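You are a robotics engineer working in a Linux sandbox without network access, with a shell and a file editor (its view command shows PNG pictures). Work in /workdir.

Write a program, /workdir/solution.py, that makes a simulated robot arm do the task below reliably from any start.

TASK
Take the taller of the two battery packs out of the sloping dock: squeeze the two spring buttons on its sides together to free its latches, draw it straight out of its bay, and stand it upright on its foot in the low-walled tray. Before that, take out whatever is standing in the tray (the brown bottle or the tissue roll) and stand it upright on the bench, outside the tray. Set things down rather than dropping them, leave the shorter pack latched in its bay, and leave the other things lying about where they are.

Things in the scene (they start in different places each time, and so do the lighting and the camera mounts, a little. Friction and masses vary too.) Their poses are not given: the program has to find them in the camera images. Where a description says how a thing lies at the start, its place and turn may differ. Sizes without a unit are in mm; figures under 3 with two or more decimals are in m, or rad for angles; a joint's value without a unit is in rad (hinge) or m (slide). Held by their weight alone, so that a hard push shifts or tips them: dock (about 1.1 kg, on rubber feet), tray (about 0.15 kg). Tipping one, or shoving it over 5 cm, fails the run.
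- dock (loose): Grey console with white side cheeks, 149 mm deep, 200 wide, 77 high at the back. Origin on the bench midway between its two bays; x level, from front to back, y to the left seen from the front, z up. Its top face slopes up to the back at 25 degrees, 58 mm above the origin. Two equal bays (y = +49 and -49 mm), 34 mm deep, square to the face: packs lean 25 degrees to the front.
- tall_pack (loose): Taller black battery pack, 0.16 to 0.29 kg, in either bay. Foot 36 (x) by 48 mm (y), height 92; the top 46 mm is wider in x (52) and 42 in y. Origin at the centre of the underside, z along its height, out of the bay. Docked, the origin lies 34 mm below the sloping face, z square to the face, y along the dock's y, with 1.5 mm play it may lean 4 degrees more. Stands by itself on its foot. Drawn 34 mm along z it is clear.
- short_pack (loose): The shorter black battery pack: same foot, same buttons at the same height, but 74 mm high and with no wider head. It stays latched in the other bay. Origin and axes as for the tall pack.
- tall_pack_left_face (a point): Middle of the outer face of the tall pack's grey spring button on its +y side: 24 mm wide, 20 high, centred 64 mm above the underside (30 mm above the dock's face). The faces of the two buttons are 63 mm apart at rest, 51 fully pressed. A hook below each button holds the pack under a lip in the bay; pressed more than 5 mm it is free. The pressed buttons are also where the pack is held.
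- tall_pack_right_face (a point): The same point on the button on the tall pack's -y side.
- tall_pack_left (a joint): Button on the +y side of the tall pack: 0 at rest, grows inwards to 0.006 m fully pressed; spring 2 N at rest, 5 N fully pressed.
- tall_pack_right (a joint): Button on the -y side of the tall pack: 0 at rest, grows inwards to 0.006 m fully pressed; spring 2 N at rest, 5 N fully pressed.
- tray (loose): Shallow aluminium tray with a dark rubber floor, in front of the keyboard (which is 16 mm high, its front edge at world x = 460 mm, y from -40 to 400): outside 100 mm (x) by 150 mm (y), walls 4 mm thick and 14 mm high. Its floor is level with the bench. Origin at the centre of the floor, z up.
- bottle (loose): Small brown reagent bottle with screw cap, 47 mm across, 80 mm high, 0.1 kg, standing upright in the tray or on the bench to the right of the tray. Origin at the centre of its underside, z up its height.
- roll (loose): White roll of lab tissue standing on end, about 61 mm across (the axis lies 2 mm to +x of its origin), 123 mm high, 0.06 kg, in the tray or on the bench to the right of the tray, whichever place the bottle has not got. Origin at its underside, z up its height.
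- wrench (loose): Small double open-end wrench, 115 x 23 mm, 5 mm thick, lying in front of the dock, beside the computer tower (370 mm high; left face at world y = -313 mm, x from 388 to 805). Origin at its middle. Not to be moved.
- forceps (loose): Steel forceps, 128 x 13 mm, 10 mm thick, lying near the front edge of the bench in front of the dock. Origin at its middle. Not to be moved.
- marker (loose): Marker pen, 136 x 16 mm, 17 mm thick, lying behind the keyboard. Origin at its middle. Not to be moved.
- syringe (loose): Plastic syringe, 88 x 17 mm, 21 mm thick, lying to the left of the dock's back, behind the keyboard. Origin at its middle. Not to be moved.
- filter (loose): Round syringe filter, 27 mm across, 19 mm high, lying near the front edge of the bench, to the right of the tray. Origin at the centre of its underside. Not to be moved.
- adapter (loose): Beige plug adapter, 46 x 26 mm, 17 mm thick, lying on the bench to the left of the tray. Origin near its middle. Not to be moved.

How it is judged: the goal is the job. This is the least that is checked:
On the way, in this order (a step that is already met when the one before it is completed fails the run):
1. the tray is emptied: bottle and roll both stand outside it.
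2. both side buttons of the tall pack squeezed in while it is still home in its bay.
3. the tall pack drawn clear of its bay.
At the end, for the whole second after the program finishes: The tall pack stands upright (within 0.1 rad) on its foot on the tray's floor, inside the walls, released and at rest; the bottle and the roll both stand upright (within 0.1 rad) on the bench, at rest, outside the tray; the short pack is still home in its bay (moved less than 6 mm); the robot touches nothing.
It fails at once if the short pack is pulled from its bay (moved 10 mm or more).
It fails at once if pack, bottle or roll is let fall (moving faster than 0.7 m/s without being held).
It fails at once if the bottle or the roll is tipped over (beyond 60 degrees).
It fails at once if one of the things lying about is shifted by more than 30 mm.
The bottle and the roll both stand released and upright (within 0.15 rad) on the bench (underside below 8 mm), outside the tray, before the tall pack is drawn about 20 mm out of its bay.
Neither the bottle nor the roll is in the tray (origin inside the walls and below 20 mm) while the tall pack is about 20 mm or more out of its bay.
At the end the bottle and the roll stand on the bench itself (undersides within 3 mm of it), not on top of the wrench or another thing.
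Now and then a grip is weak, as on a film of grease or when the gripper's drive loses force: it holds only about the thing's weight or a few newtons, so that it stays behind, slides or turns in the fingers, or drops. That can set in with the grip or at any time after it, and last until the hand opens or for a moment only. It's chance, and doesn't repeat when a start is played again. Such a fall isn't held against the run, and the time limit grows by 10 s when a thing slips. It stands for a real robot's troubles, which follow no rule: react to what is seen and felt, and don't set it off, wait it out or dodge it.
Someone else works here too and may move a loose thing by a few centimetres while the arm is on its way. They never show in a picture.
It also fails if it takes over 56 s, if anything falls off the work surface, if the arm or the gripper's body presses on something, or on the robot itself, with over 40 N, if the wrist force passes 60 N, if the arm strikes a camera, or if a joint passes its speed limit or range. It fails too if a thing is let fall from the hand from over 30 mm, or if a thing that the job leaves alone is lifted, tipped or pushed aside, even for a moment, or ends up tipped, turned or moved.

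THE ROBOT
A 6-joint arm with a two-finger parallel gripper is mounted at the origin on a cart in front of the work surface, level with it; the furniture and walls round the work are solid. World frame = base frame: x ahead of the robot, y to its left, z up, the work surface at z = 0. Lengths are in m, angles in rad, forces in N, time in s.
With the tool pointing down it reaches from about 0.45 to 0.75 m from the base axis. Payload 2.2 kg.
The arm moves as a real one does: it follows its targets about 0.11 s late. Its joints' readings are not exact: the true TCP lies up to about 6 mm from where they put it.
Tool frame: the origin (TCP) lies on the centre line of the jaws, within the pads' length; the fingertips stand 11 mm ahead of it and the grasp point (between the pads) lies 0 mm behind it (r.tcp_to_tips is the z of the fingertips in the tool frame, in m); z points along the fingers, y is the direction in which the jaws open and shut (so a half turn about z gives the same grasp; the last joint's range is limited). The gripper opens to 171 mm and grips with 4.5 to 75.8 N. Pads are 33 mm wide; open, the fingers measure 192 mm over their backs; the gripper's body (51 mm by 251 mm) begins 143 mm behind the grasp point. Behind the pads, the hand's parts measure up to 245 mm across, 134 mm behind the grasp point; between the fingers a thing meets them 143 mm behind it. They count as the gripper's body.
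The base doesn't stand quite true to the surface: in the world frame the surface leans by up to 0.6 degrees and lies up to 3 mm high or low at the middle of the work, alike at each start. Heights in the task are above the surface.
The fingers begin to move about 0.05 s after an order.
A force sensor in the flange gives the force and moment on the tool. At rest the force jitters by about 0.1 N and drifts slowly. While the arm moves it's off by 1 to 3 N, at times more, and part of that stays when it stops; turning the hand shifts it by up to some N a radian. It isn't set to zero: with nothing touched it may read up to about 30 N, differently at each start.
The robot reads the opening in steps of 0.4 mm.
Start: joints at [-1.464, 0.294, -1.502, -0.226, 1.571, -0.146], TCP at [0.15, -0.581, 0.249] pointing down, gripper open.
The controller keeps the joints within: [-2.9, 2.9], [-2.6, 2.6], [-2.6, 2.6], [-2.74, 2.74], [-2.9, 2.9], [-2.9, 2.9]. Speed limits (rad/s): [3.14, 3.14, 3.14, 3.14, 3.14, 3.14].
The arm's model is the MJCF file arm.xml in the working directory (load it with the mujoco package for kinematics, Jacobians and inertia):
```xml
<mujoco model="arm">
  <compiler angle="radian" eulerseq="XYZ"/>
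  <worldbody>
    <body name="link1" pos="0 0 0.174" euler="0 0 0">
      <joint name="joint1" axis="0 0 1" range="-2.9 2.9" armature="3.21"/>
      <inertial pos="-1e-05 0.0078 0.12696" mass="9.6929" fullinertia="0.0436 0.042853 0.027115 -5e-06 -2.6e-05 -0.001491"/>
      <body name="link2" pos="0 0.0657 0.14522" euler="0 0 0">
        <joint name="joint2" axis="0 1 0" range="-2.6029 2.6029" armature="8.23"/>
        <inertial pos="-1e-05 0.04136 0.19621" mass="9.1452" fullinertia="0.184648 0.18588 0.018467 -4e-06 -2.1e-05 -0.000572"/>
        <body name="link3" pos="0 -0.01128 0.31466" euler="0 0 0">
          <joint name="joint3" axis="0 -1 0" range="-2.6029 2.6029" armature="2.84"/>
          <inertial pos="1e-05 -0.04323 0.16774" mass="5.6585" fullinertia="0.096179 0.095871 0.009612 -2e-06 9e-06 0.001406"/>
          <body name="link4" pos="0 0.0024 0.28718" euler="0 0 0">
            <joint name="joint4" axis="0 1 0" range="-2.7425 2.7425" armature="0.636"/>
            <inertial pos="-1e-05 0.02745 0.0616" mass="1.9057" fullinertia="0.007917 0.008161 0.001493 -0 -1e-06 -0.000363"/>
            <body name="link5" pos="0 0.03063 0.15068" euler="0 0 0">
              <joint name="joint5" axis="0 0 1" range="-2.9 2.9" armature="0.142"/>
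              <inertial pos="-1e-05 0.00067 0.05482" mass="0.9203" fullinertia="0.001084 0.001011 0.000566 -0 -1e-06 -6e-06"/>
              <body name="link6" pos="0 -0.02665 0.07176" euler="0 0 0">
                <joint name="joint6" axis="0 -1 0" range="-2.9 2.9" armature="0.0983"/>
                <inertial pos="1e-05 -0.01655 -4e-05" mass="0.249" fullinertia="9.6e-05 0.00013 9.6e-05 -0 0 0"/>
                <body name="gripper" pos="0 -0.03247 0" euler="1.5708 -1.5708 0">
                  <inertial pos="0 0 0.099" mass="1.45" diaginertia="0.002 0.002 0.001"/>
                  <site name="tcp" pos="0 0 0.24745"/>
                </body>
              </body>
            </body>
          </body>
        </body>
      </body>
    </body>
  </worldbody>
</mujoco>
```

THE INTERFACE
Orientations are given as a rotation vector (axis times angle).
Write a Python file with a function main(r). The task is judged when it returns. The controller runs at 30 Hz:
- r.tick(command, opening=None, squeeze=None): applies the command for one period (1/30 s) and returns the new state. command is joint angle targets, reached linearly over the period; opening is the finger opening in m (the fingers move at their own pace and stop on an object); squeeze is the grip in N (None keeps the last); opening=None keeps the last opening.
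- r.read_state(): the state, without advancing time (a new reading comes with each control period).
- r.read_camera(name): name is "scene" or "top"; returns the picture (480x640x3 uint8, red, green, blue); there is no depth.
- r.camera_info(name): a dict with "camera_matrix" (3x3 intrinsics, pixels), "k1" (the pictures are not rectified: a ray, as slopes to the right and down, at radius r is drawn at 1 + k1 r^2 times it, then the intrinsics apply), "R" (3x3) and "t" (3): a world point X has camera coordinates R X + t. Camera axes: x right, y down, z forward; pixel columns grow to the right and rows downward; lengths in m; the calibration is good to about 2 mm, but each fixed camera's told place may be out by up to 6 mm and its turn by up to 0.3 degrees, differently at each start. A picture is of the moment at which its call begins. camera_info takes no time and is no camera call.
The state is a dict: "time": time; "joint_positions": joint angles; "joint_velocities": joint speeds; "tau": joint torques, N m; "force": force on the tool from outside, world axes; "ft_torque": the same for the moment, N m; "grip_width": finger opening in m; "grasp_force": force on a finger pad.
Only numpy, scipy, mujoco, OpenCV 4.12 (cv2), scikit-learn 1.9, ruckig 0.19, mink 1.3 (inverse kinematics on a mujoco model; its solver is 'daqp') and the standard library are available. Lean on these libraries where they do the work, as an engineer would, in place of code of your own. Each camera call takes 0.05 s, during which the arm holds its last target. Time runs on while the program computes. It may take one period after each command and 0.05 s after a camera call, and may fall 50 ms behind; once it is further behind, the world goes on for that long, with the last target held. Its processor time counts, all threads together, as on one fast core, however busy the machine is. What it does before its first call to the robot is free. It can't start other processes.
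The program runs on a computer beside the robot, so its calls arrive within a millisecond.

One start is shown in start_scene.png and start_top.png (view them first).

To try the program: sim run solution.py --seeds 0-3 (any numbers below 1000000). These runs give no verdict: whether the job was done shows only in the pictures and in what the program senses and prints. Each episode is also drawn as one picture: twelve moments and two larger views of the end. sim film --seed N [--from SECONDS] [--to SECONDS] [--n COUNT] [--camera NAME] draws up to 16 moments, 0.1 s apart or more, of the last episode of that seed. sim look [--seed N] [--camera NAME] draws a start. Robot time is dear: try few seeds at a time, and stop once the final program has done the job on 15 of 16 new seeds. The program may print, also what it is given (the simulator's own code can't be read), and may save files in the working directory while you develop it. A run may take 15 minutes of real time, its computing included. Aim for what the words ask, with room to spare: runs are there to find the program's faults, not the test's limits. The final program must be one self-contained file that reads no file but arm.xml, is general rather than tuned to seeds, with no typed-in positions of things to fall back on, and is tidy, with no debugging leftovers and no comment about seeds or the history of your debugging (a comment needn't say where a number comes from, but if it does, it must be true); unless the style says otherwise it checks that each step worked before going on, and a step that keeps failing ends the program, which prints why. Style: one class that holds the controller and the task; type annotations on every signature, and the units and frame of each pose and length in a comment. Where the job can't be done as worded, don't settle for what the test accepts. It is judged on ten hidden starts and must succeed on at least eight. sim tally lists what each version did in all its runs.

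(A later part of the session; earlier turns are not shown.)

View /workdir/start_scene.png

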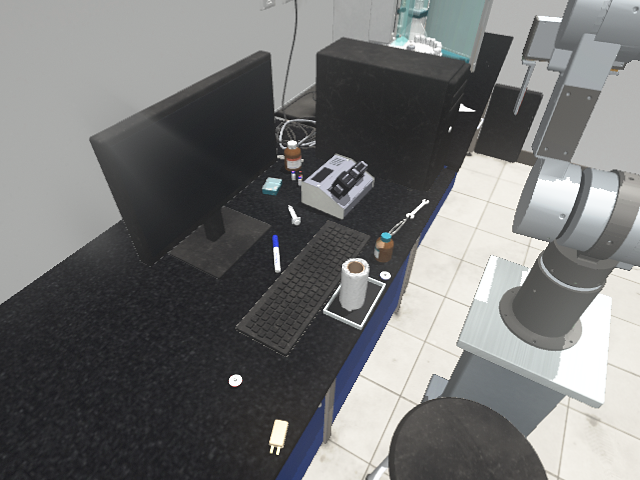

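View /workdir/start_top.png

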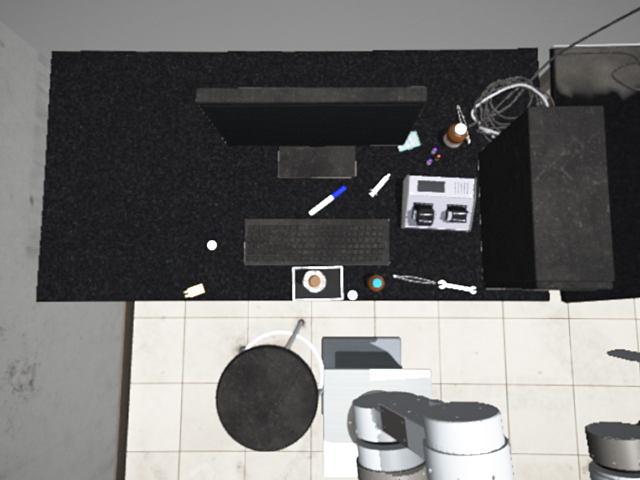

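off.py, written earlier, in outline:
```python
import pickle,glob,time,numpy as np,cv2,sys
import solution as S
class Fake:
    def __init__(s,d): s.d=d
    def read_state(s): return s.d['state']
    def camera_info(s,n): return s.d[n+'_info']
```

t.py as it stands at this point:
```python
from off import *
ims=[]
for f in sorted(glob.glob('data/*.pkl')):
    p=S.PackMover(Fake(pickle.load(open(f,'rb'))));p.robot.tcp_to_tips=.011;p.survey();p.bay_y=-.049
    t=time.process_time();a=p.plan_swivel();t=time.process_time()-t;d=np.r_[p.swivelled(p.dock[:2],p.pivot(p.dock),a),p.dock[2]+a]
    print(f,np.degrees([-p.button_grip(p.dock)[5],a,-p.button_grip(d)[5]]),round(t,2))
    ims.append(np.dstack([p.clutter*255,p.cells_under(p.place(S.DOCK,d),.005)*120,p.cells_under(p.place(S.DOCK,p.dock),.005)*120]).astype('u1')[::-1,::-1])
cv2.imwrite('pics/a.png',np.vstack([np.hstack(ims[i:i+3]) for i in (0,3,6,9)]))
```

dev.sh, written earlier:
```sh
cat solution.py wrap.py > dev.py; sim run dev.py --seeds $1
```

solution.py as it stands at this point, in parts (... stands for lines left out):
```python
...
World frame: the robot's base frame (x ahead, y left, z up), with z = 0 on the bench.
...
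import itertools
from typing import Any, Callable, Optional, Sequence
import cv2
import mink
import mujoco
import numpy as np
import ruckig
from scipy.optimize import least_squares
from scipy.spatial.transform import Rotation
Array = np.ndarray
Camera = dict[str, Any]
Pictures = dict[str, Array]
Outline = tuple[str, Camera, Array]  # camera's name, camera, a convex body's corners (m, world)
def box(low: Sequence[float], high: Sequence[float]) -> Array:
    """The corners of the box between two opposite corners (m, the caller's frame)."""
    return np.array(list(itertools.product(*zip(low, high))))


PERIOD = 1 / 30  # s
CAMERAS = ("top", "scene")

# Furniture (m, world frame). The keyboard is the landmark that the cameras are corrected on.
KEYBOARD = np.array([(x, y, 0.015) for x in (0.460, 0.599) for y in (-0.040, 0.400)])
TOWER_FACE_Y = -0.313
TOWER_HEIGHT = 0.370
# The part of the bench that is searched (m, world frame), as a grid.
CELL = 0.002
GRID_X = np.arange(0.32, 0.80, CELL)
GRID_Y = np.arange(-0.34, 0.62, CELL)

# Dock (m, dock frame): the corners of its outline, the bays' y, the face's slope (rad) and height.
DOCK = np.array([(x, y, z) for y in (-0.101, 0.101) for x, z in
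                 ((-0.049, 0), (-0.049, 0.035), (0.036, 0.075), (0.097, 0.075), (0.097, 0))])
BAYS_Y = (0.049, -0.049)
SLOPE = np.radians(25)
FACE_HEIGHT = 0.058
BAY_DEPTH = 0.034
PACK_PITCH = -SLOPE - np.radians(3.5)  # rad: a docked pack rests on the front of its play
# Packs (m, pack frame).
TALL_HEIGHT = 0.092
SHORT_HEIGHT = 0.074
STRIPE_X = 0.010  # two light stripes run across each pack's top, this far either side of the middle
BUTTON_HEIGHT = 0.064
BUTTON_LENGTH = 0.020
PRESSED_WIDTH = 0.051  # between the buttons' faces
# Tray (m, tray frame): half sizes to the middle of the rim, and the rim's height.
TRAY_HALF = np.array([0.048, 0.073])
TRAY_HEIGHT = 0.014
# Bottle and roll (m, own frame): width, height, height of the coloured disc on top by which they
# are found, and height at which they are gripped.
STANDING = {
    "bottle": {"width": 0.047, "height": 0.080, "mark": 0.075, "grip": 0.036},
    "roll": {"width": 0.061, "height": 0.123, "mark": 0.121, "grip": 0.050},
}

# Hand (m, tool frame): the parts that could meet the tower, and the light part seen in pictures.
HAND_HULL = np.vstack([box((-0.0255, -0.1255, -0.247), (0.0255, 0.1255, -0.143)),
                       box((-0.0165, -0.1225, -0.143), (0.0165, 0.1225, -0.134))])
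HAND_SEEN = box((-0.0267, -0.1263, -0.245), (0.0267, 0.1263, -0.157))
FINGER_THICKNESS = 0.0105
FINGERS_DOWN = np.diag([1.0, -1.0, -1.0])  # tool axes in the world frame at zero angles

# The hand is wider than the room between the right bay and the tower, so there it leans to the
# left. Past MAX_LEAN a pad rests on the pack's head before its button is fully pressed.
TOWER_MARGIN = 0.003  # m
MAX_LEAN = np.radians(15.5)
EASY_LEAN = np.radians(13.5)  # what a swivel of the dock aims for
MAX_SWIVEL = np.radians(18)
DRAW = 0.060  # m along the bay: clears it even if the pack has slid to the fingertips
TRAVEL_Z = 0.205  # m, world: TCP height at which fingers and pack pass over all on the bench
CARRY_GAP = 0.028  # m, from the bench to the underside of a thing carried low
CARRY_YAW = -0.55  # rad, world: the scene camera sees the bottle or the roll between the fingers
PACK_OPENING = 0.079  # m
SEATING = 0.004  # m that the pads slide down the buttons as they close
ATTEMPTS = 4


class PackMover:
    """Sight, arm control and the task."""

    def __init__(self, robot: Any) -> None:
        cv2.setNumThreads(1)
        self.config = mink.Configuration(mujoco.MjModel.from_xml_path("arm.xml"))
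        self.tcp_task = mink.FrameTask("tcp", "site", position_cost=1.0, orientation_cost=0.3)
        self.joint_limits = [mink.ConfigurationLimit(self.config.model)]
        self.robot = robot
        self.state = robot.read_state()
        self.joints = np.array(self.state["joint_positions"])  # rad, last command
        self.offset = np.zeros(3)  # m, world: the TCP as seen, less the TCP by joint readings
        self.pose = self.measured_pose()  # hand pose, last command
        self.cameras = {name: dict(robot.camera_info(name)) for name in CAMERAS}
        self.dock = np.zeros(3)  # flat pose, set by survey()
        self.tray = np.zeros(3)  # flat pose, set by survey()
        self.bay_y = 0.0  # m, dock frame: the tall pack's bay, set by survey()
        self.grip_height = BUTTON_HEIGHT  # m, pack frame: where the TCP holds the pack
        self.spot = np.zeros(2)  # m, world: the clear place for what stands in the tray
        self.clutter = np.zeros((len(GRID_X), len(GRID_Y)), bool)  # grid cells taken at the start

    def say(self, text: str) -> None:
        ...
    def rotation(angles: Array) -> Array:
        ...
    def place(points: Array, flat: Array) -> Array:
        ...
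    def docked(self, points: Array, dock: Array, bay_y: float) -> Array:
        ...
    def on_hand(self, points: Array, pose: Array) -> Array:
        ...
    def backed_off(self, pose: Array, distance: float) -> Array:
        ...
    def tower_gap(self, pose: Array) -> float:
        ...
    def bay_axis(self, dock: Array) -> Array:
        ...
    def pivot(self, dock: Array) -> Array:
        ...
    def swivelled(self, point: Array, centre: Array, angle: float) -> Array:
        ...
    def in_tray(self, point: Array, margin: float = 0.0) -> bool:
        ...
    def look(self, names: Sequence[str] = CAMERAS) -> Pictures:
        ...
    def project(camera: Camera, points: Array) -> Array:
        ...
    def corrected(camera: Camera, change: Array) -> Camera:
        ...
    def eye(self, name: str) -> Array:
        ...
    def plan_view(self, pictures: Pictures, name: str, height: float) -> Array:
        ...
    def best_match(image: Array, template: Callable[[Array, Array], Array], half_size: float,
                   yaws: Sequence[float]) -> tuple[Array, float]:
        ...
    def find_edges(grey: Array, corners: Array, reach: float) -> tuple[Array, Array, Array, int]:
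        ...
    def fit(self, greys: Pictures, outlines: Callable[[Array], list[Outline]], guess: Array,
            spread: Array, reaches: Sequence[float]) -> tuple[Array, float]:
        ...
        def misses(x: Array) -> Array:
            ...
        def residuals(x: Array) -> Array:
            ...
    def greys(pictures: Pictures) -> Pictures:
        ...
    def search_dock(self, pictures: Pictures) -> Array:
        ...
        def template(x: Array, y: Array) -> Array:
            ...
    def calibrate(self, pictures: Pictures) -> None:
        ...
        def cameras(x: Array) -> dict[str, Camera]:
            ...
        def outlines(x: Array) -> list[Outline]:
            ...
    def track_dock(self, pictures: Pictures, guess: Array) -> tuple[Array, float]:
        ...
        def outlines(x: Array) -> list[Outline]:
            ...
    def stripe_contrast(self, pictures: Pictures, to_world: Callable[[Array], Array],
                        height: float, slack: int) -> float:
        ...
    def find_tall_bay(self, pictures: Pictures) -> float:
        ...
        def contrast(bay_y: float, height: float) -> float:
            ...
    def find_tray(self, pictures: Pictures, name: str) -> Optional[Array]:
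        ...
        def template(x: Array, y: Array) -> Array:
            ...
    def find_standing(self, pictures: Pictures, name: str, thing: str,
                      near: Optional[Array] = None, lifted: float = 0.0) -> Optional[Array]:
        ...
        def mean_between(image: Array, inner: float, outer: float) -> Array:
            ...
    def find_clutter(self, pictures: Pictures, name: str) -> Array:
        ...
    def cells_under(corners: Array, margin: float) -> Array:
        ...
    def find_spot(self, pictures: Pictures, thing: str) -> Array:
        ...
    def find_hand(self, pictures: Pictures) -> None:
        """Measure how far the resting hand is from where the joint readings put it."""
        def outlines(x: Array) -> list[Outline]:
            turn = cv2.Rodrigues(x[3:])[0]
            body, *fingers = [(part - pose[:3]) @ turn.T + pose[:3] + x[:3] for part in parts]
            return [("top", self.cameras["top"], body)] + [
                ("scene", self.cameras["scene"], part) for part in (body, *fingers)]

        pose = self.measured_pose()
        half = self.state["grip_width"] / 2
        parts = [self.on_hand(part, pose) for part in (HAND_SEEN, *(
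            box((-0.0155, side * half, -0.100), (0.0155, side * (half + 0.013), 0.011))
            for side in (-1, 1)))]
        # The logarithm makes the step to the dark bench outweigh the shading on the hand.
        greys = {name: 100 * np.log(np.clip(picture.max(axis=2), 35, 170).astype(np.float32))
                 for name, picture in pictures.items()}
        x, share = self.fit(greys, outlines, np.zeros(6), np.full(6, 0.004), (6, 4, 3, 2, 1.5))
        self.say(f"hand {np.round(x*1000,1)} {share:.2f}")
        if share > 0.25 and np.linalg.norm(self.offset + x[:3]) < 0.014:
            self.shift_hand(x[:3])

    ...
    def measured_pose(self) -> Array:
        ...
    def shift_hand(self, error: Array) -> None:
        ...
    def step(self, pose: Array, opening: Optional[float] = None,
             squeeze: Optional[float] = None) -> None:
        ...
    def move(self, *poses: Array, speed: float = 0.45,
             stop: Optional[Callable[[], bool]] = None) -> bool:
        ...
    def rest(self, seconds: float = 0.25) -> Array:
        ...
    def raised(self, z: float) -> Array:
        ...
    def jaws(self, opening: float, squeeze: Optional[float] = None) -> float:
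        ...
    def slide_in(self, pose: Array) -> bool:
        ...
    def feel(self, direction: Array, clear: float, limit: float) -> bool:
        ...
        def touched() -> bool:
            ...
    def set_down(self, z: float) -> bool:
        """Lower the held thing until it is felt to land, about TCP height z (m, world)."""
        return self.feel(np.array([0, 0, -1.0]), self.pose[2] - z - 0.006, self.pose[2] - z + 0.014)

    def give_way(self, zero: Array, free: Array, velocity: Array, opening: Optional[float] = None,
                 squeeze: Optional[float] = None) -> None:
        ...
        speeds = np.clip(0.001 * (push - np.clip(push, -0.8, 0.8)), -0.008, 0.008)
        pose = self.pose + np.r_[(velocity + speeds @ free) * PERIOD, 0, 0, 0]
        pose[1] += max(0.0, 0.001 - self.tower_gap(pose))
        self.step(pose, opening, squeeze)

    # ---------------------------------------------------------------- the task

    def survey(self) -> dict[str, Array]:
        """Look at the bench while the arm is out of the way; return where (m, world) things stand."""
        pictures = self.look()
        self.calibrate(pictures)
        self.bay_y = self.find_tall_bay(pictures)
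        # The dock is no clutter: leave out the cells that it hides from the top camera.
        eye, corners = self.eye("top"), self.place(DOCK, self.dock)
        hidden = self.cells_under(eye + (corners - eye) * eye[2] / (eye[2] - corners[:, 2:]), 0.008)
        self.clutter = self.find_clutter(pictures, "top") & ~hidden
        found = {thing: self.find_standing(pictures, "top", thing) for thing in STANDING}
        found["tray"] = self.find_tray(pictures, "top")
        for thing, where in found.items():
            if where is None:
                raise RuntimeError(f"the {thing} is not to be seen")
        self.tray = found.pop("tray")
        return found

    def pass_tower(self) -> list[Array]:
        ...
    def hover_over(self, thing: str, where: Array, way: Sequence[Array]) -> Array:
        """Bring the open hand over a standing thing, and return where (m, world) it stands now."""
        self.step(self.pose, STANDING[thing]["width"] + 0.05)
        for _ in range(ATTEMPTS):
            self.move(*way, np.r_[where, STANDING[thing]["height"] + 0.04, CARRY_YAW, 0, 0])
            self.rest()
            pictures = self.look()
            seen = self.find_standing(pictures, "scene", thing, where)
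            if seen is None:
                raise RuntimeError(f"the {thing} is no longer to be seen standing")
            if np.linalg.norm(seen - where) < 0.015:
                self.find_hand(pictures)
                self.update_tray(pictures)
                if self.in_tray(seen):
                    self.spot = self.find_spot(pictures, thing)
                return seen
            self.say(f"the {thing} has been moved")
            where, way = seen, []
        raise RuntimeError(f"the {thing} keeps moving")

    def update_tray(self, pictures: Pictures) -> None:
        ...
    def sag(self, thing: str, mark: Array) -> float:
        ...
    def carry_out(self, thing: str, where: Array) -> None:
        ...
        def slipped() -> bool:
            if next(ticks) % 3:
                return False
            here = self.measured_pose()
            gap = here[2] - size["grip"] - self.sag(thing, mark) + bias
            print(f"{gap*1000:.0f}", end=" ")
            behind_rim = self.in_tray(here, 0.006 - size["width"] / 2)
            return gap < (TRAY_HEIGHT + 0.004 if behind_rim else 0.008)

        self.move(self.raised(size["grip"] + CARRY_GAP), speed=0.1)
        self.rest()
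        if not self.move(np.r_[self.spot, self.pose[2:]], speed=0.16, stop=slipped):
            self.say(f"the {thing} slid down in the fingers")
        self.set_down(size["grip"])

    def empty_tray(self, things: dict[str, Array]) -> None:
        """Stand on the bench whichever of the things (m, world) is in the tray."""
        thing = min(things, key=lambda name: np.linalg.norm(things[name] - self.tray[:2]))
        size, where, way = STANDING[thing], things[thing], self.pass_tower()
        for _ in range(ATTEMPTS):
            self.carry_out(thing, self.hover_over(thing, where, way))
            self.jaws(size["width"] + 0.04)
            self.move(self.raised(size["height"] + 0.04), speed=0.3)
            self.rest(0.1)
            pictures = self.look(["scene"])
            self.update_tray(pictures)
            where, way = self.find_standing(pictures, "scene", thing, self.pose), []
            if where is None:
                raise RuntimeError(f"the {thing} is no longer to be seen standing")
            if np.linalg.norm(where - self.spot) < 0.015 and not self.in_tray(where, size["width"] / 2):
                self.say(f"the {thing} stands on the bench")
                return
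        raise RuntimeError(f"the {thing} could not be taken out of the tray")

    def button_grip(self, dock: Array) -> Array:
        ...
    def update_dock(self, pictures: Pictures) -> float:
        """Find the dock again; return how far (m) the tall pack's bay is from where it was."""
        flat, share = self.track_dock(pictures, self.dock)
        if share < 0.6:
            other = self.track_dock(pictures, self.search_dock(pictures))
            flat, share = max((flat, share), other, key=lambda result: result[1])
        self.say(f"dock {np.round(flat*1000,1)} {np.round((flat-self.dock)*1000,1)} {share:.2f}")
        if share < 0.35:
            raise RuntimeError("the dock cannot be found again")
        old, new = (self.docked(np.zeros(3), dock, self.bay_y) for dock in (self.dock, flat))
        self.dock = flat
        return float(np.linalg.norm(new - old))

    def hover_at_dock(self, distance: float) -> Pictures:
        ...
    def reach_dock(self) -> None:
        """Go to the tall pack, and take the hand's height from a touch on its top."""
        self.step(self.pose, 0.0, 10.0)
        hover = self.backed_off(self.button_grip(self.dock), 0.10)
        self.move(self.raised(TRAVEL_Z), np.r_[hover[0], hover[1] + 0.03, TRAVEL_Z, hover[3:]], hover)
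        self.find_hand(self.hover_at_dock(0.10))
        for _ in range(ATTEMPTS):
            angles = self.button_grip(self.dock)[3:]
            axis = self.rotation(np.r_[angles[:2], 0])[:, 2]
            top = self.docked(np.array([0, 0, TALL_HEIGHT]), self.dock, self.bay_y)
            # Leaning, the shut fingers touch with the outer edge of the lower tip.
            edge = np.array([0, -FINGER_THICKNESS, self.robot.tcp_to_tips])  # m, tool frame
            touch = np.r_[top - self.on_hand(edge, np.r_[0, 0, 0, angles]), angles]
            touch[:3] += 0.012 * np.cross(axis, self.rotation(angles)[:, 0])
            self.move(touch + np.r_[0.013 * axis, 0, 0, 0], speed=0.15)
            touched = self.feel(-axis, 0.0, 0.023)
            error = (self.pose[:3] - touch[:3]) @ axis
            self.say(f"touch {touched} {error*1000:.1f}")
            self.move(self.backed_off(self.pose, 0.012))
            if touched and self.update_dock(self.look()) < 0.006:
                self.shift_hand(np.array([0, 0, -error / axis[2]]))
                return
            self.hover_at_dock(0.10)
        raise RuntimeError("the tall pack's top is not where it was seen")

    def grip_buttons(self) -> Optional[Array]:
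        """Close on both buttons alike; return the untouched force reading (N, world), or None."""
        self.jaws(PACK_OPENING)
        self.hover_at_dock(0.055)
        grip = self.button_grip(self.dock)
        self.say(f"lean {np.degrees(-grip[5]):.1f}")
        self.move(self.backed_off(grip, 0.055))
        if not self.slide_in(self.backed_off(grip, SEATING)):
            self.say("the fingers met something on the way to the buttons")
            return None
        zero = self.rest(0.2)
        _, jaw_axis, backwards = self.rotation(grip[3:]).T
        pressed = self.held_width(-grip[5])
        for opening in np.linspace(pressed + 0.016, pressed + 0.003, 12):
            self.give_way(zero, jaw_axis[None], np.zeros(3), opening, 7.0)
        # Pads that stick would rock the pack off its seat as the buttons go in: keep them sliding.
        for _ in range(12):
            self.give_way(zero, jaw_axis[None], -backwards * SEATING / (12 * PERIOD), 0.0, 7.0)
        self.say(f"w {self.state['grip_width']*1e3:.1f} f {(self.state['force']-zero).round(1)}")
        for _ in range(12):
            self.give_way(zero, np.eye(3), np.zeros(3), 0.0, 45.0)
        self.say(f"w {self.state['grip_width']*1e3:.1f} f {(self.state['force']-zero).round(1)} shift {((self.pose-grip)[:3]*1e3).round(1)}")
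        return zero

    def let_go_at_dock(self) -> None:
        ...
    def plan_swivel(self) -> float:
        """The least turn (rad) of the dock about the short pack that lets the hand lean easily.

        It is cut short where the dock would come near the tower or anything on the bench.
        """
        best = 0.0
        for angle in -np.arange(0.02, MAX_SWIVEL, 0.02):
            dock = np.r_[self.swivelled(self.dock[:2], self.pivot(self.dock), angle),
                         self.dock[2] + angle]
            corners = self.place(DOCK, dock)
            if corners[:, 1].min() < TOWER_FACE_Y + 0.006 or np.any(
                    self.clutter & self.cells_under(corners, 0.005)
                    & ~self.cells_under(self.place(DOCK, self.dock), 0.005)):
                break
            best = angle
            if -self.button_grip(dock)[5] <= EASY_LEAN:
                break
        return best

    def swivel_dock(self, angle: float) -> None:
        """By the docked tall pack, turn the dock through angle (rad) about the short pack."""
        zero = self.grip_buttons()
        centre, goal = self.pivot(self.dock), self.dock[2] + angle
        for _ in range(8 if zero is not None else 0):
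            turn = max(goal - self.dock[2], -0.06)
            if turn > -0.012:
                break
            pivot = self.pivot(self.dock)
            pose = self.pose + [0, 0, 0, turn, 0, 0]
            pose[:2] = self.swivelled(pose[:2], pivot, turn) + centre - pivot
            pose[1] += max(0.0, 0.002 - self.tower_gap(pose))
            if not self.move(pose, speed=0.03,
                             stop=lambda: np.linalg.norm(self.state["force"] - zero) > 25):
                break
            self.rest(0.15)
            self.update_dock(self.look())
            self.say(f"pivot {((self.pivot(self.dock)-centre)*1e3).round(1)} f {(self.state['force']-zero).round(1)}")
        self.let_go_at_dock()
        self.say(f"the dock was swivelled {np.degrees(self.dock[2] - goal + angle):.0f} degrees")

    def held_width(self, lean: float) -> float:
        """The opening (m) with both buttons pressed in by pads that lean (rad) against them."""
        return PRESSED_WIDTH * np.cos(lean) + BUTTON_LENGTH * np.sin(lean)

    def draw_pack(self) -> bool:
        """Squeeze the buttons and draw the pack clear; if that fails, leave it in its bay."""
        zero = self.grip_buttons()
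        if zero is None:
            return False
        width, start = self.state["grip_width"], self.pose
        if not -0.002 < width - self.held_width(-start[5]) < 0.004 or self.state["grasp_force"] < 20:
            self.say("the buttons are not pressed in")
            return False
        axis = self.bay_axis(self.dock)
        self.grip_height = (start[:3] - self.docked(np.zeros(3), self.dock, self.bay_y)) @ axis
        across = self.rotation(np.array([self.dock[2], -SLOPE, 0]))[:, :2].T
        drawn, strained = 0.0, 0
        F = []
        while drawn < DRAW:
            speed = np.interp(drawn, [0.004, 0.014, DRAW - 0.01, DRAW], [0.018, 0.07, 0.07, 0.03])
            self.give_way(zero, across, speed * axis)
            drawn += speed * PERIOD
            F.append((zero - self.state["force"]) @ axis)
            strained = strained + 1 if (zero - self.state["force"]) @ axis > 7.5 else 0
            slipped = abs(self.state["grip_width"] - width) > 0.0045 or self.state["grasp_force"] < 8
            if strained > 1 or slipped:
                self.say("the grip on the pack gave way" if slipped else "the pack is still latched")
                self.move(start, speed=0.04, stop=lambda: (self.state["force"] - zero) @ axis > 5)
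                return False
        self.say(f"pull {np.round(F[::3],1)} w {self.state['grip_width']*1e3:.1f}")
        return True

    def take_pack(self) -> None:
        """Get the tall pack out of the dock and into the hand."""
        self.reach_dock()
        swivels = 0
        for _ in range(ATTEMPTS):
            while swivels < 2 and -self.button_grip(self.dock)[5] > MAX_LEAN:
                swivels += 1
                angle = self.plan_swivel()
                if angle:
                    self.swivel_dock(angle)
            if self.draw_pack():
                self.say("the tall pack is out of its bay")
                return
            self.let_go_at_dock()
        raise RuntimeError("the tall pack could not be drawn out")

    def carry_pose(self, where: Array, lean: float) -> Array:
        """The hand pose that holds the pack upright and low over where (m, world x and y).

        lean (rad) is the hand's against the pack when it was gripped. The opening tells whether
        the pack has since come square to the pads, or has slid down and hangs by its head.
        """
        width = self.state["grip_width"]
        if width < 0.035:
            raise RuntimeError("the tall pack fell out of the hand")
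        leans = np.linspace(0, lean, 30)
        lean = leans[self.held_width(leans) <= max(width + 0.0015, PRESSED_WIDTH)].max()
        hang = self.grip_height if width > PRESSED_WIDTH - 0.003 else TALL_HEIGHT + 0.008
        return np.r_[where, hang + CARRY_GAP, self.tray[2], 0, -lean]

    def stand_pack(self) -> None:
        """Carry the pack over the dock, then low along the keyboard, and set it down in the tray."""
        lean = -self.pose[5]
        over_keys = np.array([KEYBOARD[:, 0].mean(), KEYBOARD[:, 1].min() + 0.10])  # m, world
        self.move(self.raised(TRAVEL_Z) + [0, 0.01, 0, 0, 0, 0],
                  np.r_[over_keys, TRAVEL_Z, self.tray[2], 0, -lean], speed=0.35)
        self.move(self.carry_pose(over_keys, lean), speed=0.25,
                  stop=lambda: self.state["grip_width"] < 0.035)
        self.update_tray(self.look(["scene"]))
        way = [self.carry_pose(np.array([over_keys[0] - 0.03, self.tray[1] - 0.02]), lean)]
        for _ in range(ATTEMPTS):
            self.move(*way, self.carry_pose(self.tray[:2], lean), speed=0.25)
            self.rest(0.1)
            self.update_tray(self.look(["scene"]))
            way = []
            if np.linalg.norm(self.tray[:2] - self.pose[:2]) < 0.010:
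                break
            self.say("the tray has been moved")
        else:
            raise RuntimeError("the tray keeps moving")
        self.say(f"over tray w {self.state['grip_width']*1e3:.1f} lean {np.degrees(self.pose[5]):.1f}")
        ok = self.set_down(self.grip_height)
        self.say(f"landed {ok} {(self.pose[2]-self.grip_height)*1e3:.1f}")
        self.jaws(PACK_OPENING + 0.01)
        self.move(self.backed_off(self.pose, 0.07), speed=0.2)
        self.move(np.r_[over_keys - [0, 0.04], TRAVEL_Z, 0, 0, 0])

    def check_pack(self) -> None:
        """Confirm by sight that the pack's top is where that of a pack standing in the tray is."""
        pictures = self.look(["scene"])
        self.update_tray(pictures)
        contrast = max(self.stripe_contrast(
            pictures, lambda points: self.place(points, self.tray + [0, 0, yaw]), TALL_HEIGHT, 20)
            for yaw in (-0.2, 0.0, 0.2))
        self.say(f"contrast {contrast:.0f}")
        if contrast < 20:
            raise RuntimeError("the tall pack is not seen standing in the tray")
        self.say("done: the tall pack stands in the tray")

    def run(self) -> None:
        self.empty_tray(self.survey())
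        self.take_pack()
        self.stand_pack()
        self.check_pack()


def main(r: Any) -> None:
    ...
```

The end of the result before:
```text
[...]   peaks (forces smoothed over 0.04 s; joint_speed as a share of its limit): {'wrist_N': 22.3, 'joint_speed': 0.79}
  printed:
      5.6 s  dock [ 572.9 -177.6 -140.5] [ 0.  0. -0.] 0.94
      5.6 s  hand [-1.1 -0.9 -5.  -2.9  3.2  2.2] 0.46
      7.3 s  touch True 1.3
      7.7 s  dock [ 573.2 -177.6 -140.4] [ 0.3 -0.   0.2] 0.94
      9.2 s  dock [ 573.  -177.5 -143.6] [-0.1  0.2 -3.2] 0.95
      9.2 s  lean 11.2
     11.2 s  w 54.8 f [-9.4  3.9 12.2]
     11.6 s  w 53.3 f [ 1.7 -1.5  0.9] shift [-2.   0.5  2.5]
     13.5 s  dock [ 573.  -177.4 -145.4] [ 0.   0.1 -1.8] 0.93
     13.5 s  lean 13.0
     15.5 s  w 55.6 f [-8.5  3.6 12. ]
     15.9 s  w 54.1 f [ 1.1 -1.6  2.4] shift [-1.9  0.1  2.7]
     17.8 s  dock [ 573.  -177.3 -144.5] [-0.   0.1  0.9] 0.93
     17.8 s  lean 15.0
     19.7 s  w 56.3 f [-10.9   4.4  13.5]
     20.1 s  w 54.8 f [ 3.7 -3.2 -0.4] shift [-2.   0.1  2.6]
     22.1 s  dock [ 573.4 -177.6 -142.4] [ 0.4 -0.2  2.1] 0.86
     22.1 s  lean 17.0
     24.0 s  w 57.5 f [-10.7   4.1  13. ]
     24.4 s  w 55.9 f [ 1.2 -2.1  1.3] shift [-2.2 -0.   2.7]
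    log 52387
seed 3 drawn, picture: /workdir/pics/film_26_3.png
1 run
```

```bash
cd /workdir; python - <<'E'
s=open('solution.py').read()
s=s.replace("MAX_LEAN = np.radians(15.5)","MAX_LEAN = np.radians(14.5)").replace("np.radians(13.5)","np.radians(12.5)")
s=s.replace("(12 * PERIOD), 0.0, 7.0)","(12 * PERIOD), 0.0, 9.0)").replace("z + 0.014)","z + 0.018)")
open('solution.py','w').write(s)
E
sh dev.sh 12-17
```

```text
seed 12: ran (32.65 s, 0.93 s of it while the program computed)
  peaks (forces smoothed over 0.04 s; joint_speed as a share of its limit): {'wrist_N': 17.74, 'joint_speed': 0.57}
  printed:
      4.5 s  hand [-2.3 -0.6 -1.6  0.4  5.3 -0.7] 0.54
    28 27 27 27 27 28 29 29 29 29 29 29 29 29 30  12.9 s  the bottle stands on the bench
     15.8 s  dock [ 571.5 -168.1  -31. ] [ 0.  -0.   0.9] 0.92
     15.8 s  hand [ 0.3 -0.7 -1.6 -1.2 -3.1  1.9] 0.46
     17.4 s  touch True 3.4
     17.9 s  dock [ 571.4 -168.1  -31.7] [-0.   0.  -0.8] 0.92
     19.4 s  dock [ 571.4 -168.   -32.7] [-0.   0.1 -1. ] 0.94
     19.4 s  lean 11.2
     21.3 s  w 54.8 f [-4.8  2.2 10.1]
     21.7 s  w 53.7 f [ 2.4 -3.4  0.6] shift [-1.7  0.2  2.5]
     22.9 s  pull [0.6 4.1 4.4 4.1 4.1 3.5 3.2 2.8 3.5 2.9 2.8 2.6 1.8] w 53.7
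     22.9 s  the tall pack is out of its bay
     26.9 s  over tray w 53.7 lean -11.2
     28.9 s  landed True -5.5
     31.2 s  contrast 101
     31.2 s  done: the tall pack stands in the tray
    log 53746
seed 13: ran (32.84 s, 1.16 s of it while the program computed)
  peaks (forces smoothed over 0.04 s; joint_speed as a share of its limit): {'wrist_N': 17.68, 'joint_speed': 0.55}; upsets: ['roll was moved 32 mm at 3.8 s']
  printed:
      4.7 s  hand [-2.6  0.1  1.4  0.4 -2.8  3.3] 0.52
    28 27 27 27 27 27 26 27 26 26 25  12.5 s  the bottle stands on the bench
     15.5 s  dock [ 583.5 -163.7  -56.5] [ 0.  -0.   0.3] 0.94
     15.5 s  hand [ 0.5 -0.8 -3.4 -0.6 -3.   3.9] 0.51
     17.1 s  touch True 4.7
     17.5 s  dock [ 583.5 -163.6  -57.1] [ 0.   0.  -0.7] 0.94
     19.0 s  dock [ 583.5 -163.6  -58.3] [-0.   0.1 -1.1] 0.94
     19.0 s  lean 9.0
     20.9 s  w 53.7 f [-3.5  3.   9.3]
     21.4 s  w 52.5 f [ 2.7 -1.   0.5] shift [-1.6  0.8  2.4]
     22.6 s  pull [0.7 3.6 4.2 3.7 4.3 4.1 4.  3.3 3.6 2.5 1.9 1.9 1.9] w 52.5
     22.6 s  the tall pack is out of its bay
     27.0 s  over tray w 52.5 lean -9.0
     29.0 s  landed True -6.5
     31.4 s  contrast 102
     31.4 s  done: the tall pack stands in the tray
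    log 51777
seed 14: ran (31.08 s, 0.8 s of it while the program computed)
  peaks (forces smoothed over 0.04 s; joint_speed as a share of its limit): {'wrist_N': 26.57, 'joint_speed': 0.68}
  printed:
      4.3 s  hand [-1.4  0.2  0.9 -3.   1.7  2.1] 0.49
    27 28 28 28 28 28 28 28 29  12.1 s  the roll stands on the bench
     14.6 s  dock [ 621.7 -174.7  -57.3] [-0.2  0.   2.4] 0.93
     14.6 s  hand [-0.9  0.3 -1.8 -1.8 -1.9  4.9] 0.58
     16.1 s  touch True 5.8
     16.5 s  dock [ 622.  -174.6  -62.5] [ 0.3  0.  -5.2] 0.87
     18.0 s  dock [ 621.8 -174.6  -61.3] [-0.2  0.1  1.3] 0.83
     18.0 s  lean 0.0
     19.9 s  w 51.0 f [-12.2   3.3  14.1]
     20.3 s  w 49.9 f [ 6.1 -2.  -0.8] shift [-1.4  0.8  2.1]
     21.6 s  pull [3.  4.4 4.2 4.  4.5 4.3 4.9 3.  3.1 2.3 2.8 2.9 2. ] w 49.9
     21.6 s  the tall pack is out of its bay
     25.4 s  over tray w 49.9 lean 0.0
     27.3 s  landed True -5.2
     29.6 s  contrast 90
     29.6 s  done: the tall pack stands in the tray
    log 54311
seed 15: ran (30.89 s, 0.94 s of it while the program computed)
  peaks (forces smoothed over 0.04 s; joint_speed as a share of its limit): {'wrist_N': 29.19, 'joint_speed': 0.71}
  printed:
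      4.5 s  hand [-1.3 -1.1 -2.   1.6  6.1 -0.3] 0.42
    28 29 30 28 30 29 29 29 29 30 29  12.3 s  the bottle stands on the bench
     14.8 s  dock [ 628.4 -158.    42.9] [-0.1  0.  -0.1] 0.93
     14.8 s  hand [ 0.3 -0.8 -1.5  1.  -4.6  1.9] 0.53
     16.4 s  touch True 2.8
     16.9 s  dock [ 628.4 -158.    42.6] [-0.   0.  -0.3] 0.92
     18.3 s  dock [ 628.3 -158.    42.6] [-0.1 -0.  -0.1] 0.89
     18.3 s  lean 0.0
     20.2 s  w 51.0 f [-10.2   0.5  13.2]
     20.6 s  w 49.9 f [ 5.6 -2.8 -0.7] shift [-1.7 -0.1  2.3]
     21.9 s  pull [2.8 4.7 4.7 4.3 5.  4.9 4.3 3.3 3.9 3.  2.9 3.3 2.4] w 49.9
     21.9 s  the tall pack is out of its bay
     25.4 s  over tray w 49.9 lean -0.0
     27.3 s  landed True -3.9
     29.5 s  contrast 116
     29.5 s  done: the tall pack stands in the tray
    log 52995
seed 16: ran (41.28 s, 1.1 s of it while the program computed)
  peaks (forces smoothed over 0.04 s; joint_speed as a share of its limit): {'wrist_N': 28.0, 'joint_speed': 0.58}; upsets: ['roll was moved 20 mm at 3.6 s']
  printed:
      4.5 s  hand [-1.9 -1.3  0.7 -1.6 -4.2  2.9] 0.57
    28 27 28 28 28 28 28 28 28 29 29  12.3 s  the bottle stands on the bench
     15.4 s  dock [ 564.1 -185.3   89.2] [ 0.1 -0.   1.2] 0.94
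     15.4 s  hand [ 1.7 -0.1 -5.9  0.8 -5.  -0.1] 0.56
     17.2 s  touch True 0.8
     17.6 s  dock [ 564.1 -185.2   86. ] [ 0.   0.1 -3.1] 0.92
     19.3 s  dock [ 564.  -185.1   85.8] [-0.1  0.1 -0.3] 0.95
     19.3 s  lean 21.5
     21.1 s  w 59.3 f [-10.6   3.5  12.3]
     21.5 s  w 57.8 f [ 2.1 -4.5  0.9] shift [-2.1 -0.9  2.9]
     22.2 s  dock [ 561.3 -182.5   60.6] [ -2.7   2.6 -25.2] 0.79
     22.2 s  pivot [-1.4  2.3] f [ 4.8 -3.   1.7]
     22.9 s  dock [ 558.6 -181.3   37.7] [ -2.7   1.2 -22.9] 0.79
     22.9 s  pivot [-3.   3.2] f [ 6.  -0.5  1.5]
     23.5 s  dock [ 557.8 -181.5   -4. ] [ -0.9  -0.2 -41.7] 0.78
     23.5 s  pivot [-1.8  2.4] f [1.4 3.4 7.6]
     24.2 s  dock [ 556.4 -183.1  -62.1] [ -1.3  -1.6 -58.1] 0.77
     24.2 s  pivot [-0.3 -0. ] f [1.7 3.4 7.1]
     24.9 s  dock [ 553.5 -183.2 -128.8] [ -2.9  -0.2 -66.7] 0.75
     24.9 s  pivot [-0.1 -1.5] f [4.6 1.8 5.8]
     25.4 s  dock [ 551.6 -183.  -158.2] [ -1.9   0.2 -29.4] 0.75
     25.4 s  pivot [-0.6 -1.9] f [ 4.9 -1.7  4.6]
     26.5 s  the dock was swivelled -14 degrees
     27.6 s  dock [ 551.9 -183.  -159.3] [ 0.3 -0.  -1.1] 0.93
     27.6 s  lean 12.5
     29.5 s  w 55.2 f [-14.5   5.9  16.4]
     29.9 s  w 53.7 f [ 3.2 -3.   0.9] shift [-2.2  0.5  2.6]
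     31.1 s  pull [1.2 3.9 4.1 4.1 4.4 3.9 3.6 2.4 3.3 2.6 2.1 2.8 2.3] w 53.7
     31.1 s  the tall pack is out of its bay
     35.5 s  over tray w 53.7 lean -12.5
     37.3 s  landed True -3.9
     39.8 s  contrast 109
     39.8 s  done: the tall pack stands in the tray
    log 52277
seed 17: ran (32.63 s, 1.1 s of it while the program computed)
  peaks (forces smoothed over 0.04 s; joint_speed as a share of its limit): {'wrist_N': 24.18, 'joint_speed': 0.62}
  printed:
      4.5 s  hand [-2.1 -0.4  2.9 -2.1 -3.7  2.1] 0.60
    27 27 27 27 27 27 28 27 28 27 28 27 27 27  12.8 s  the bottle stands on the bench
     15.8 s  dock [ 593.6 -176.5   50.1] [ 0.  -0.  -0.2] 0.89
     15.8 s  hand [-1.7  2.  -1.5  0.6 -0.8  0.1] 0.49
     17.1 s  touch True 8.0
     17.6 s  dock [ 593.6 -176.5   50. ] [-0.   0.  -0.1] 0.88
     19.1 s  dock [ 593.6 -176.5   51. ] [ 0.  -0.   0.9] 0.87
     19.1 s  lean 0.0
     21.0 s  w 51.0 f [-11.6   2.8  13.2]
     21.4 s  w 49.9 f [ 6.7 -1.1 -0.4] shift [-1.2  1.1  1.9]
     22.7 s  pull [2.6 4.4 4.  3.7 4.2 4.8 3.9 3.8 2.9 2.4 2.5 1.7 2.1] w 49.9
     22.7 s  the tall pack is out of its bay
     26.8 s  over tray w 49.9 lean 0.0
     28.8 s  landed True -5.4
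     31.2 s  contrast 98
     31.2 s  done: the tall pack stands in the tray
    log 51168
seed 12 drawn, picture: /workdir/pics/film_32_12.png
seed 13 drawn, picture: /workdir/pics/film_32_13.png
seed 14 drawn, picture: /workdir/pics/film_32_14.png
seed 15 drawn, picture: /workdir/pics/film_32_15.png
seed 16 drawn, picture: /workdir/pics/film_32_16.png
seed 17 drawn, picture: /workdir/pics/film_32_17.png
6 run
```

```bash
cd /workdir; python - <<'E'
import re
s=open('solution.py').read()
def rep(a,b):
    global s
    assert s.count(a)==1,(a,s.count(a)); s=s.replace(a,b)
for key in ('self.say(f"hand ','self.say(f"dock {','self.say(f"touch','self.say(f"lean','self.say(f"w {','self.say(f"pivot','self.say(f"pull','self.say(f"over tray','self.say(f"landed','self.say(f"contrast','F = []','F.append','print(f"{gap'):
    s=''.join(l for l in s.splitlines(True) if not l.strip().startswith(key))
rep("ok = self.set_down(self.grip_height)",'''if not self.set_down(self.grip_height):
            self.say("the pack was not felt to land: it must have slid up in the fingers")''')
rep('"grip": 0.036','"grip": 0.034')
rep("0.013 * axis, 0, 0, 0], speed=0.15)\n            touched = self.feel(-axis, 0.0, 0.023)","0.016 * axis, 0, 0, 0], speed=0.15)\n            touched = self.feel(-axis, 0.0, 0.025)")
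# seating only when leaning
rep('''        if not self.slide_in(self.backed_off(grip, SEATING)):''','''        seating = SEATING if -grip[5] > np.radians(5) else 0.0
        if not self.slide_in(self.backed_off(grip, seating)):''')
rep("-backwards * SEATING /","-backwards * seating /")
rep("# Pads that stick would rock the pack off its seat as the buttons go in: keep them sliding.","# Leaning pads that stick would rock the pack as the buttons go in: keep them sliding.")
rep("SEATING = 0.004  # m that the pads","SEATING = 0.004  # m that leaning pads")
# swivel
rep('''        best = 0.0
        for angle''','''        taken = self.clutter.copy()
        pictures = self.look(["scene"])
        for thing, where in self.standing.items():
            seen = self.find_standing(pictures, "scene", thing, where)
            if seen is not None:
                taken |= self.cells_under(seen[None], STANDING[thing]["width"] / 2 + 0.003)
        taken &= ~self.cells_under(self.place(DOCK, self.dock), 0.005)
        best = 0.0
        for angle''')
rep('''            if corners[:, 1].min() < TOWER_FACE_Y + 0.006 or np.any(
                    self.clutter & self.cells_under(corners, 0.005)
                    & ~self.cells_under(self.place(DOCK, self.dock), 0.005)):
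''','''            if (corners[:, 1].min() < TOWER_FACE_Y + 0.006
                    or np.any(taken & self.cells_under(corners, 0.005))):
''')
rep('''            turn = max(goal - self.dock[2], -0.06)
            if turn > -0.012:
                break
            pivot = self.pivot(self.dock)
''','''            turn, pivot = np.clip(goal - self.dock[2], -0.06, 0.0), self.pivot(self.dock)
            if turn > -0.012 and np.linalg.norm(pivot - centre) < 0.0025:
                break
''')
rep('''        self.say(f"the dock was swivelled {np.degrees(self.dock[2] - goal + angle):.0f} degrees")
''','''        self.say(f"swivelled the dock {np.degrees(goal - angle - self.dock[2]):.0f} degrees to make "
                 f"room; the short pack is {np.linalg.norm(self.pivot(self.dock) - centre) * 1000:.0f}"
                 " mm from where it was")
''')
# standing things kept as state
rep("        self.spot = np.zeros(2)","        self.standing: dict[str, Array] = {}  # m, world x and y: bottle and roll, as last seen\n        self.spot = np.zeros(2)")
rep('''    def survey(self) -> dict[str, Array]:
        """Look at the bench while the arm is out of the way; return where (m, world) things stand."""''','''    def survey(self) -> None:
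        """Find everything on the bench while the arm is still out of the way."""''')
rep("        return found\n","        self.standing = found\n")
rep('''    def empty_tray(self, things: dict[str, Array]) -> None:
        """Stand on the bench whichever of the things (m, world) is in the tray."""
        thing = min(things, key=lambda name: np.linalg.norm(things[name] - self.tray[:2]))
        size, where, way = STANDING[thing], things[thing], self.pass_tower()
''','''    def empty_tray(self) -> None:
        """Take the bottle or the roll out of the tray and stand it on the bench."""
        thing = min(STANDING, key=lambda name: np.linalg.norm(self.standing[name] - self.tray[:2]))
        size, where, way = STANDING[thing], self.standing[thing], self.pass_tower()
''')
rep('''                self.say(f"the {thing} stands on the bench")
''','''                self.standing[thing] = where
                self.say(f"the {thing} stands on the bench")
''')
rep("        self.empty_tray(self.survey())","        self.survey()\n        self.empty_tray()")
# draw: strict first
rep('''    def draw_pack(self) -> bool:
        """Squeeze the buttons and draw the pack clear; if that fails, leave it in its bay."""''','''    def draw_pack(self, slack: float) -> bool:
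        """Squeeze the buttons and draw the pack clear; if that fails, leave it in its bay.

        slack (m) is how much wider than fully pressed the grip may be.
        """''')
rep('''        if not -0.002 < width - self.held_width(-start[5]) < 0.004 or self.state["grasp_force"] < 20:
''','''        if not PRESSED_WIDTH - 0.0025 < width < self.held_width(-start[5]) + slack:
''')
rep("        for _ in range(ATTEMPTS):\n            while swivels","        for attempt in range(ATTEMPTS):\n            while swivels")
rep("if self.draw_pack():","if self.draw_pack(0.001 + 0.0015 * attempt):")
# guarded descent
a=s.index("        hang = self.grip_height if");b=s.index("    def stand_pack")
s=s[:a]+'''        return np.r_[where, self.grip_height + CARRY_GAP, self.tray[2], 0, -lean]

    def lower_over_keys(self, where: Array, lean: float) -> None:
        """Come down to carrying height at where (m, world), allowing for a pack that has slid."""
        low = self.carry_pose(where, lean)
        by_head = self.state["grip_width"] < PRESSED_WIDTH - 0.003
        slide = 0.04 if by_head else 0.02  # m, the most by which it can be too low for the keys
        self.move(low + [0, 0, slide, 0, 0, 0], speed=0.3)
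        if self.feel(np.array([0, 0, -1.0]), slide, slide + 0.003):
            self.say("the pack has slid down in the fingers")
            self.grip_height = self.pose[2] - KEYBOARD[0, 2]
            self.move(self.carry_pose(where, lean))

'''+s[b:]
rep('''        lean (rad) is the hand's against the pack when it was gripped. The opening tells whether
        the pack has since come square to the pads, or has slid down and hangs by its head.
''','''        lean (rad) is the hand's against the pack when it was gripped; the opening tells how far
        the pack has since come square to the pads.
''')
rep('''        self.move(self.carry_pose(over_keys, lean), speed=0.25,
                  stop=lambda: self.state["grip_width"] < 0.035)
''','''        self.lower_over_keys(over_keys, lean)
''')
open('solution.py','w').write(s)
E
cat > inj.py <<'E'

class _Inj:
    """Dev only: loosens the fingers to mimic a lost grip."""
    def __init__(s,r,mode): s.r=r; s.mode=mode; s.loose=None; s.done=set(); s.p0=None; s.op=None
    def __getattr__(s,k): return getattr(s.r,k)
    def tick(s,q,opening=None,squeeze=None):
        st=s.r.read_state(); m=s.r.m; w=st['grip_width']
        if opening is not None: s.op=opening
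        if s.loose is not None:
            if opening is not None and opening>s.loose: s.loose=None
            else: opening=s.loose
        elif st['grasp_force']>15:
            p=m.pose
            if p[1]>.1 and 'a' not in s.done and s.mode['a'](m,p): s.done.add('a'); s.loose=opening=w+.002; print('INJECT a',st['time'])
            if p[1]<0 and st['grasp_force']>40 and 'b' not in s.done:
                if s.p0 is None: s.p0=p[2]
                if p[2]-s.p0>s.mode['b']: s.done.add('b'); s.loose=opening=.068; print('INJECT b',st['time'])
        return s.r.tick(q,opening=opening,squeeze=squeeze)
_m0=main
def main(r):
    k="%05d"%int(abs(r.camera_info('top')["t"][1])*1e5)
    mode={'52696':dict(a=lambda m,p:True,b=.012),'54311':dict(a=lambda m,p:p[1]>m.tray[1]+.06,b=.022),'51777':dict(a=lambda m,p:p[1]>m.tray[1]+.045,b=9)}[k]
    if k=='51777':
        sp=PackMover.stand_pack
        def f(self): self.grip_height-=.022; sp(self)
        PackMover.stand_pack=f
    _m0(_Inj(r,mode))
E
cat solution.py inj.py wrap.py > dev.py; sim run dev.py --seeds 6,13,14
cat > t.py <<'E'
from off import *
rng=np.random.default_rng(0)
for f in sorted(glob.glob('runs/*.pk')):
    D=pickle.load(open(f,'rb'));P=D['pics']
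    idx=[i for i in range(2,len(P)-1) if P[i][0]=='top' and 13<P[i][1]['time']<21]
    if len(idx)<2: continue
    p=S.PackMover(Fake(dict(state=P[0][1],top_info=D['info']['top'],scene_info=D['info']['scene'])));p.cameras=D['cams'];p.bay_y=D['bay']
    pics={'top':P[0][2],'scene':P[1][2]};true=p.track_dock(pics,p.search_dock(pics))[0];out=[]
    for i in idx[:3]:
        pics={'top':P[i][2],'scene':P[i+1][2]};e=0
        for k in range(6):
            a=rng.uniform(0,6.3);p.dock=true+np.r_[rng.uniform(.005,.04)*np.array([np.cos(a),np.sin(a)]),rng.uniform(-.15,.15)]
            try: p.update_dock(pics);e=max(e,np.abs((p.dock-true)*[1e3,1e3,100]).max())
            except RuntimeError: e=999
        out.append(round(e,1))
    print(f,out)
E
OMP_NUM_THREADS=1 python t.py
```

```text
seed 6: ran (46.77 s, 1.13 s of it while the program computed)
  peaks (forces smoothed over 0.04 s; joint_speed as a share of its limit): {'wrist_N': 12.55, 'joint_speed': 0.59}
  printed:
    INJECT a 6.625
      7.9 s  the bottle slid down in the fingers
     20.1 s  the bottle stands on the bench
    INJECT b 29.25
     29.4 s  the grip on the pack gave way
     35.1 s  the tall pack is out of its bay
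     45.4 s  done: the tall pack stands in the tray
    log 52696
seed 13: ran (41.7 s, 1.27 s of it while the program computed)
  peaks (forces smoothed over 0.04 s; joint_speed as a share of its limit): {'wrist_N': 29.47, 'joint_speed': 0.55}; upsets: ['roll was moved 32 mm at 3.7 s']
  printed:
    INJECT a 8.05
      8.3 s  the bottle slid down in the fingers
     20.0 s  the bottle stands on the bench
     30.3 s  the tall pack is out of its bay
     33.3 s  the pack has slid down in the fingers
     40.3 s  done: the tall pack stands in the tray
    log 51777
seed 14: ran (47.91 s, 1.24 s of it while the program computed)
  peaks (forces smoothed over 0.04 s; joint_speed as a share of its limit): {'wrist_N': 8.59, 'joint_speed': 0.68}
  printed:
    INJECT a 8.1417
     21.2 s  the roll stands on the bench
    INJECT b 30.3583
     30.5 s  the grip on the pack gave way
     36.4 s  the tall pack is out of its bay
     44.1 s  the pack was not felt to land: it must have slid up in the fingers
     46.4 s  done: the tall pack stands in the tray
    log 54311
seed 6 drawn, picture: /workdir/pics/film_35_6.png
seed 13 drawn, picture: /workdir/pics/film_35_13.png
seed 14 drawn, picture: /workdir/pics/film_35_14.png
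3 run
runs/51168.pk [np.float64(0.1), np.float64(0.1), np.float64(0.0)]
runs/52277.pk [np.float64(0.2), np.float64(0.2), np.float64(0.2)]
runs/52387.pk [np.float64(13.7), np.float64(15.0)]
runs/52532.pk [np.float64(0.1), np.float64(0.2), np.float64(0.2)]
runs/52995.pk [np.float64(0.2), np.float64(0.1), np.float64(0.2)]
runs/53746.pk [np.float64(5.1), np.float64(0.1), np.float64(0.1)]
runs/54610.pk [np.float64(0.1), np.float64(0.2), 999]
```

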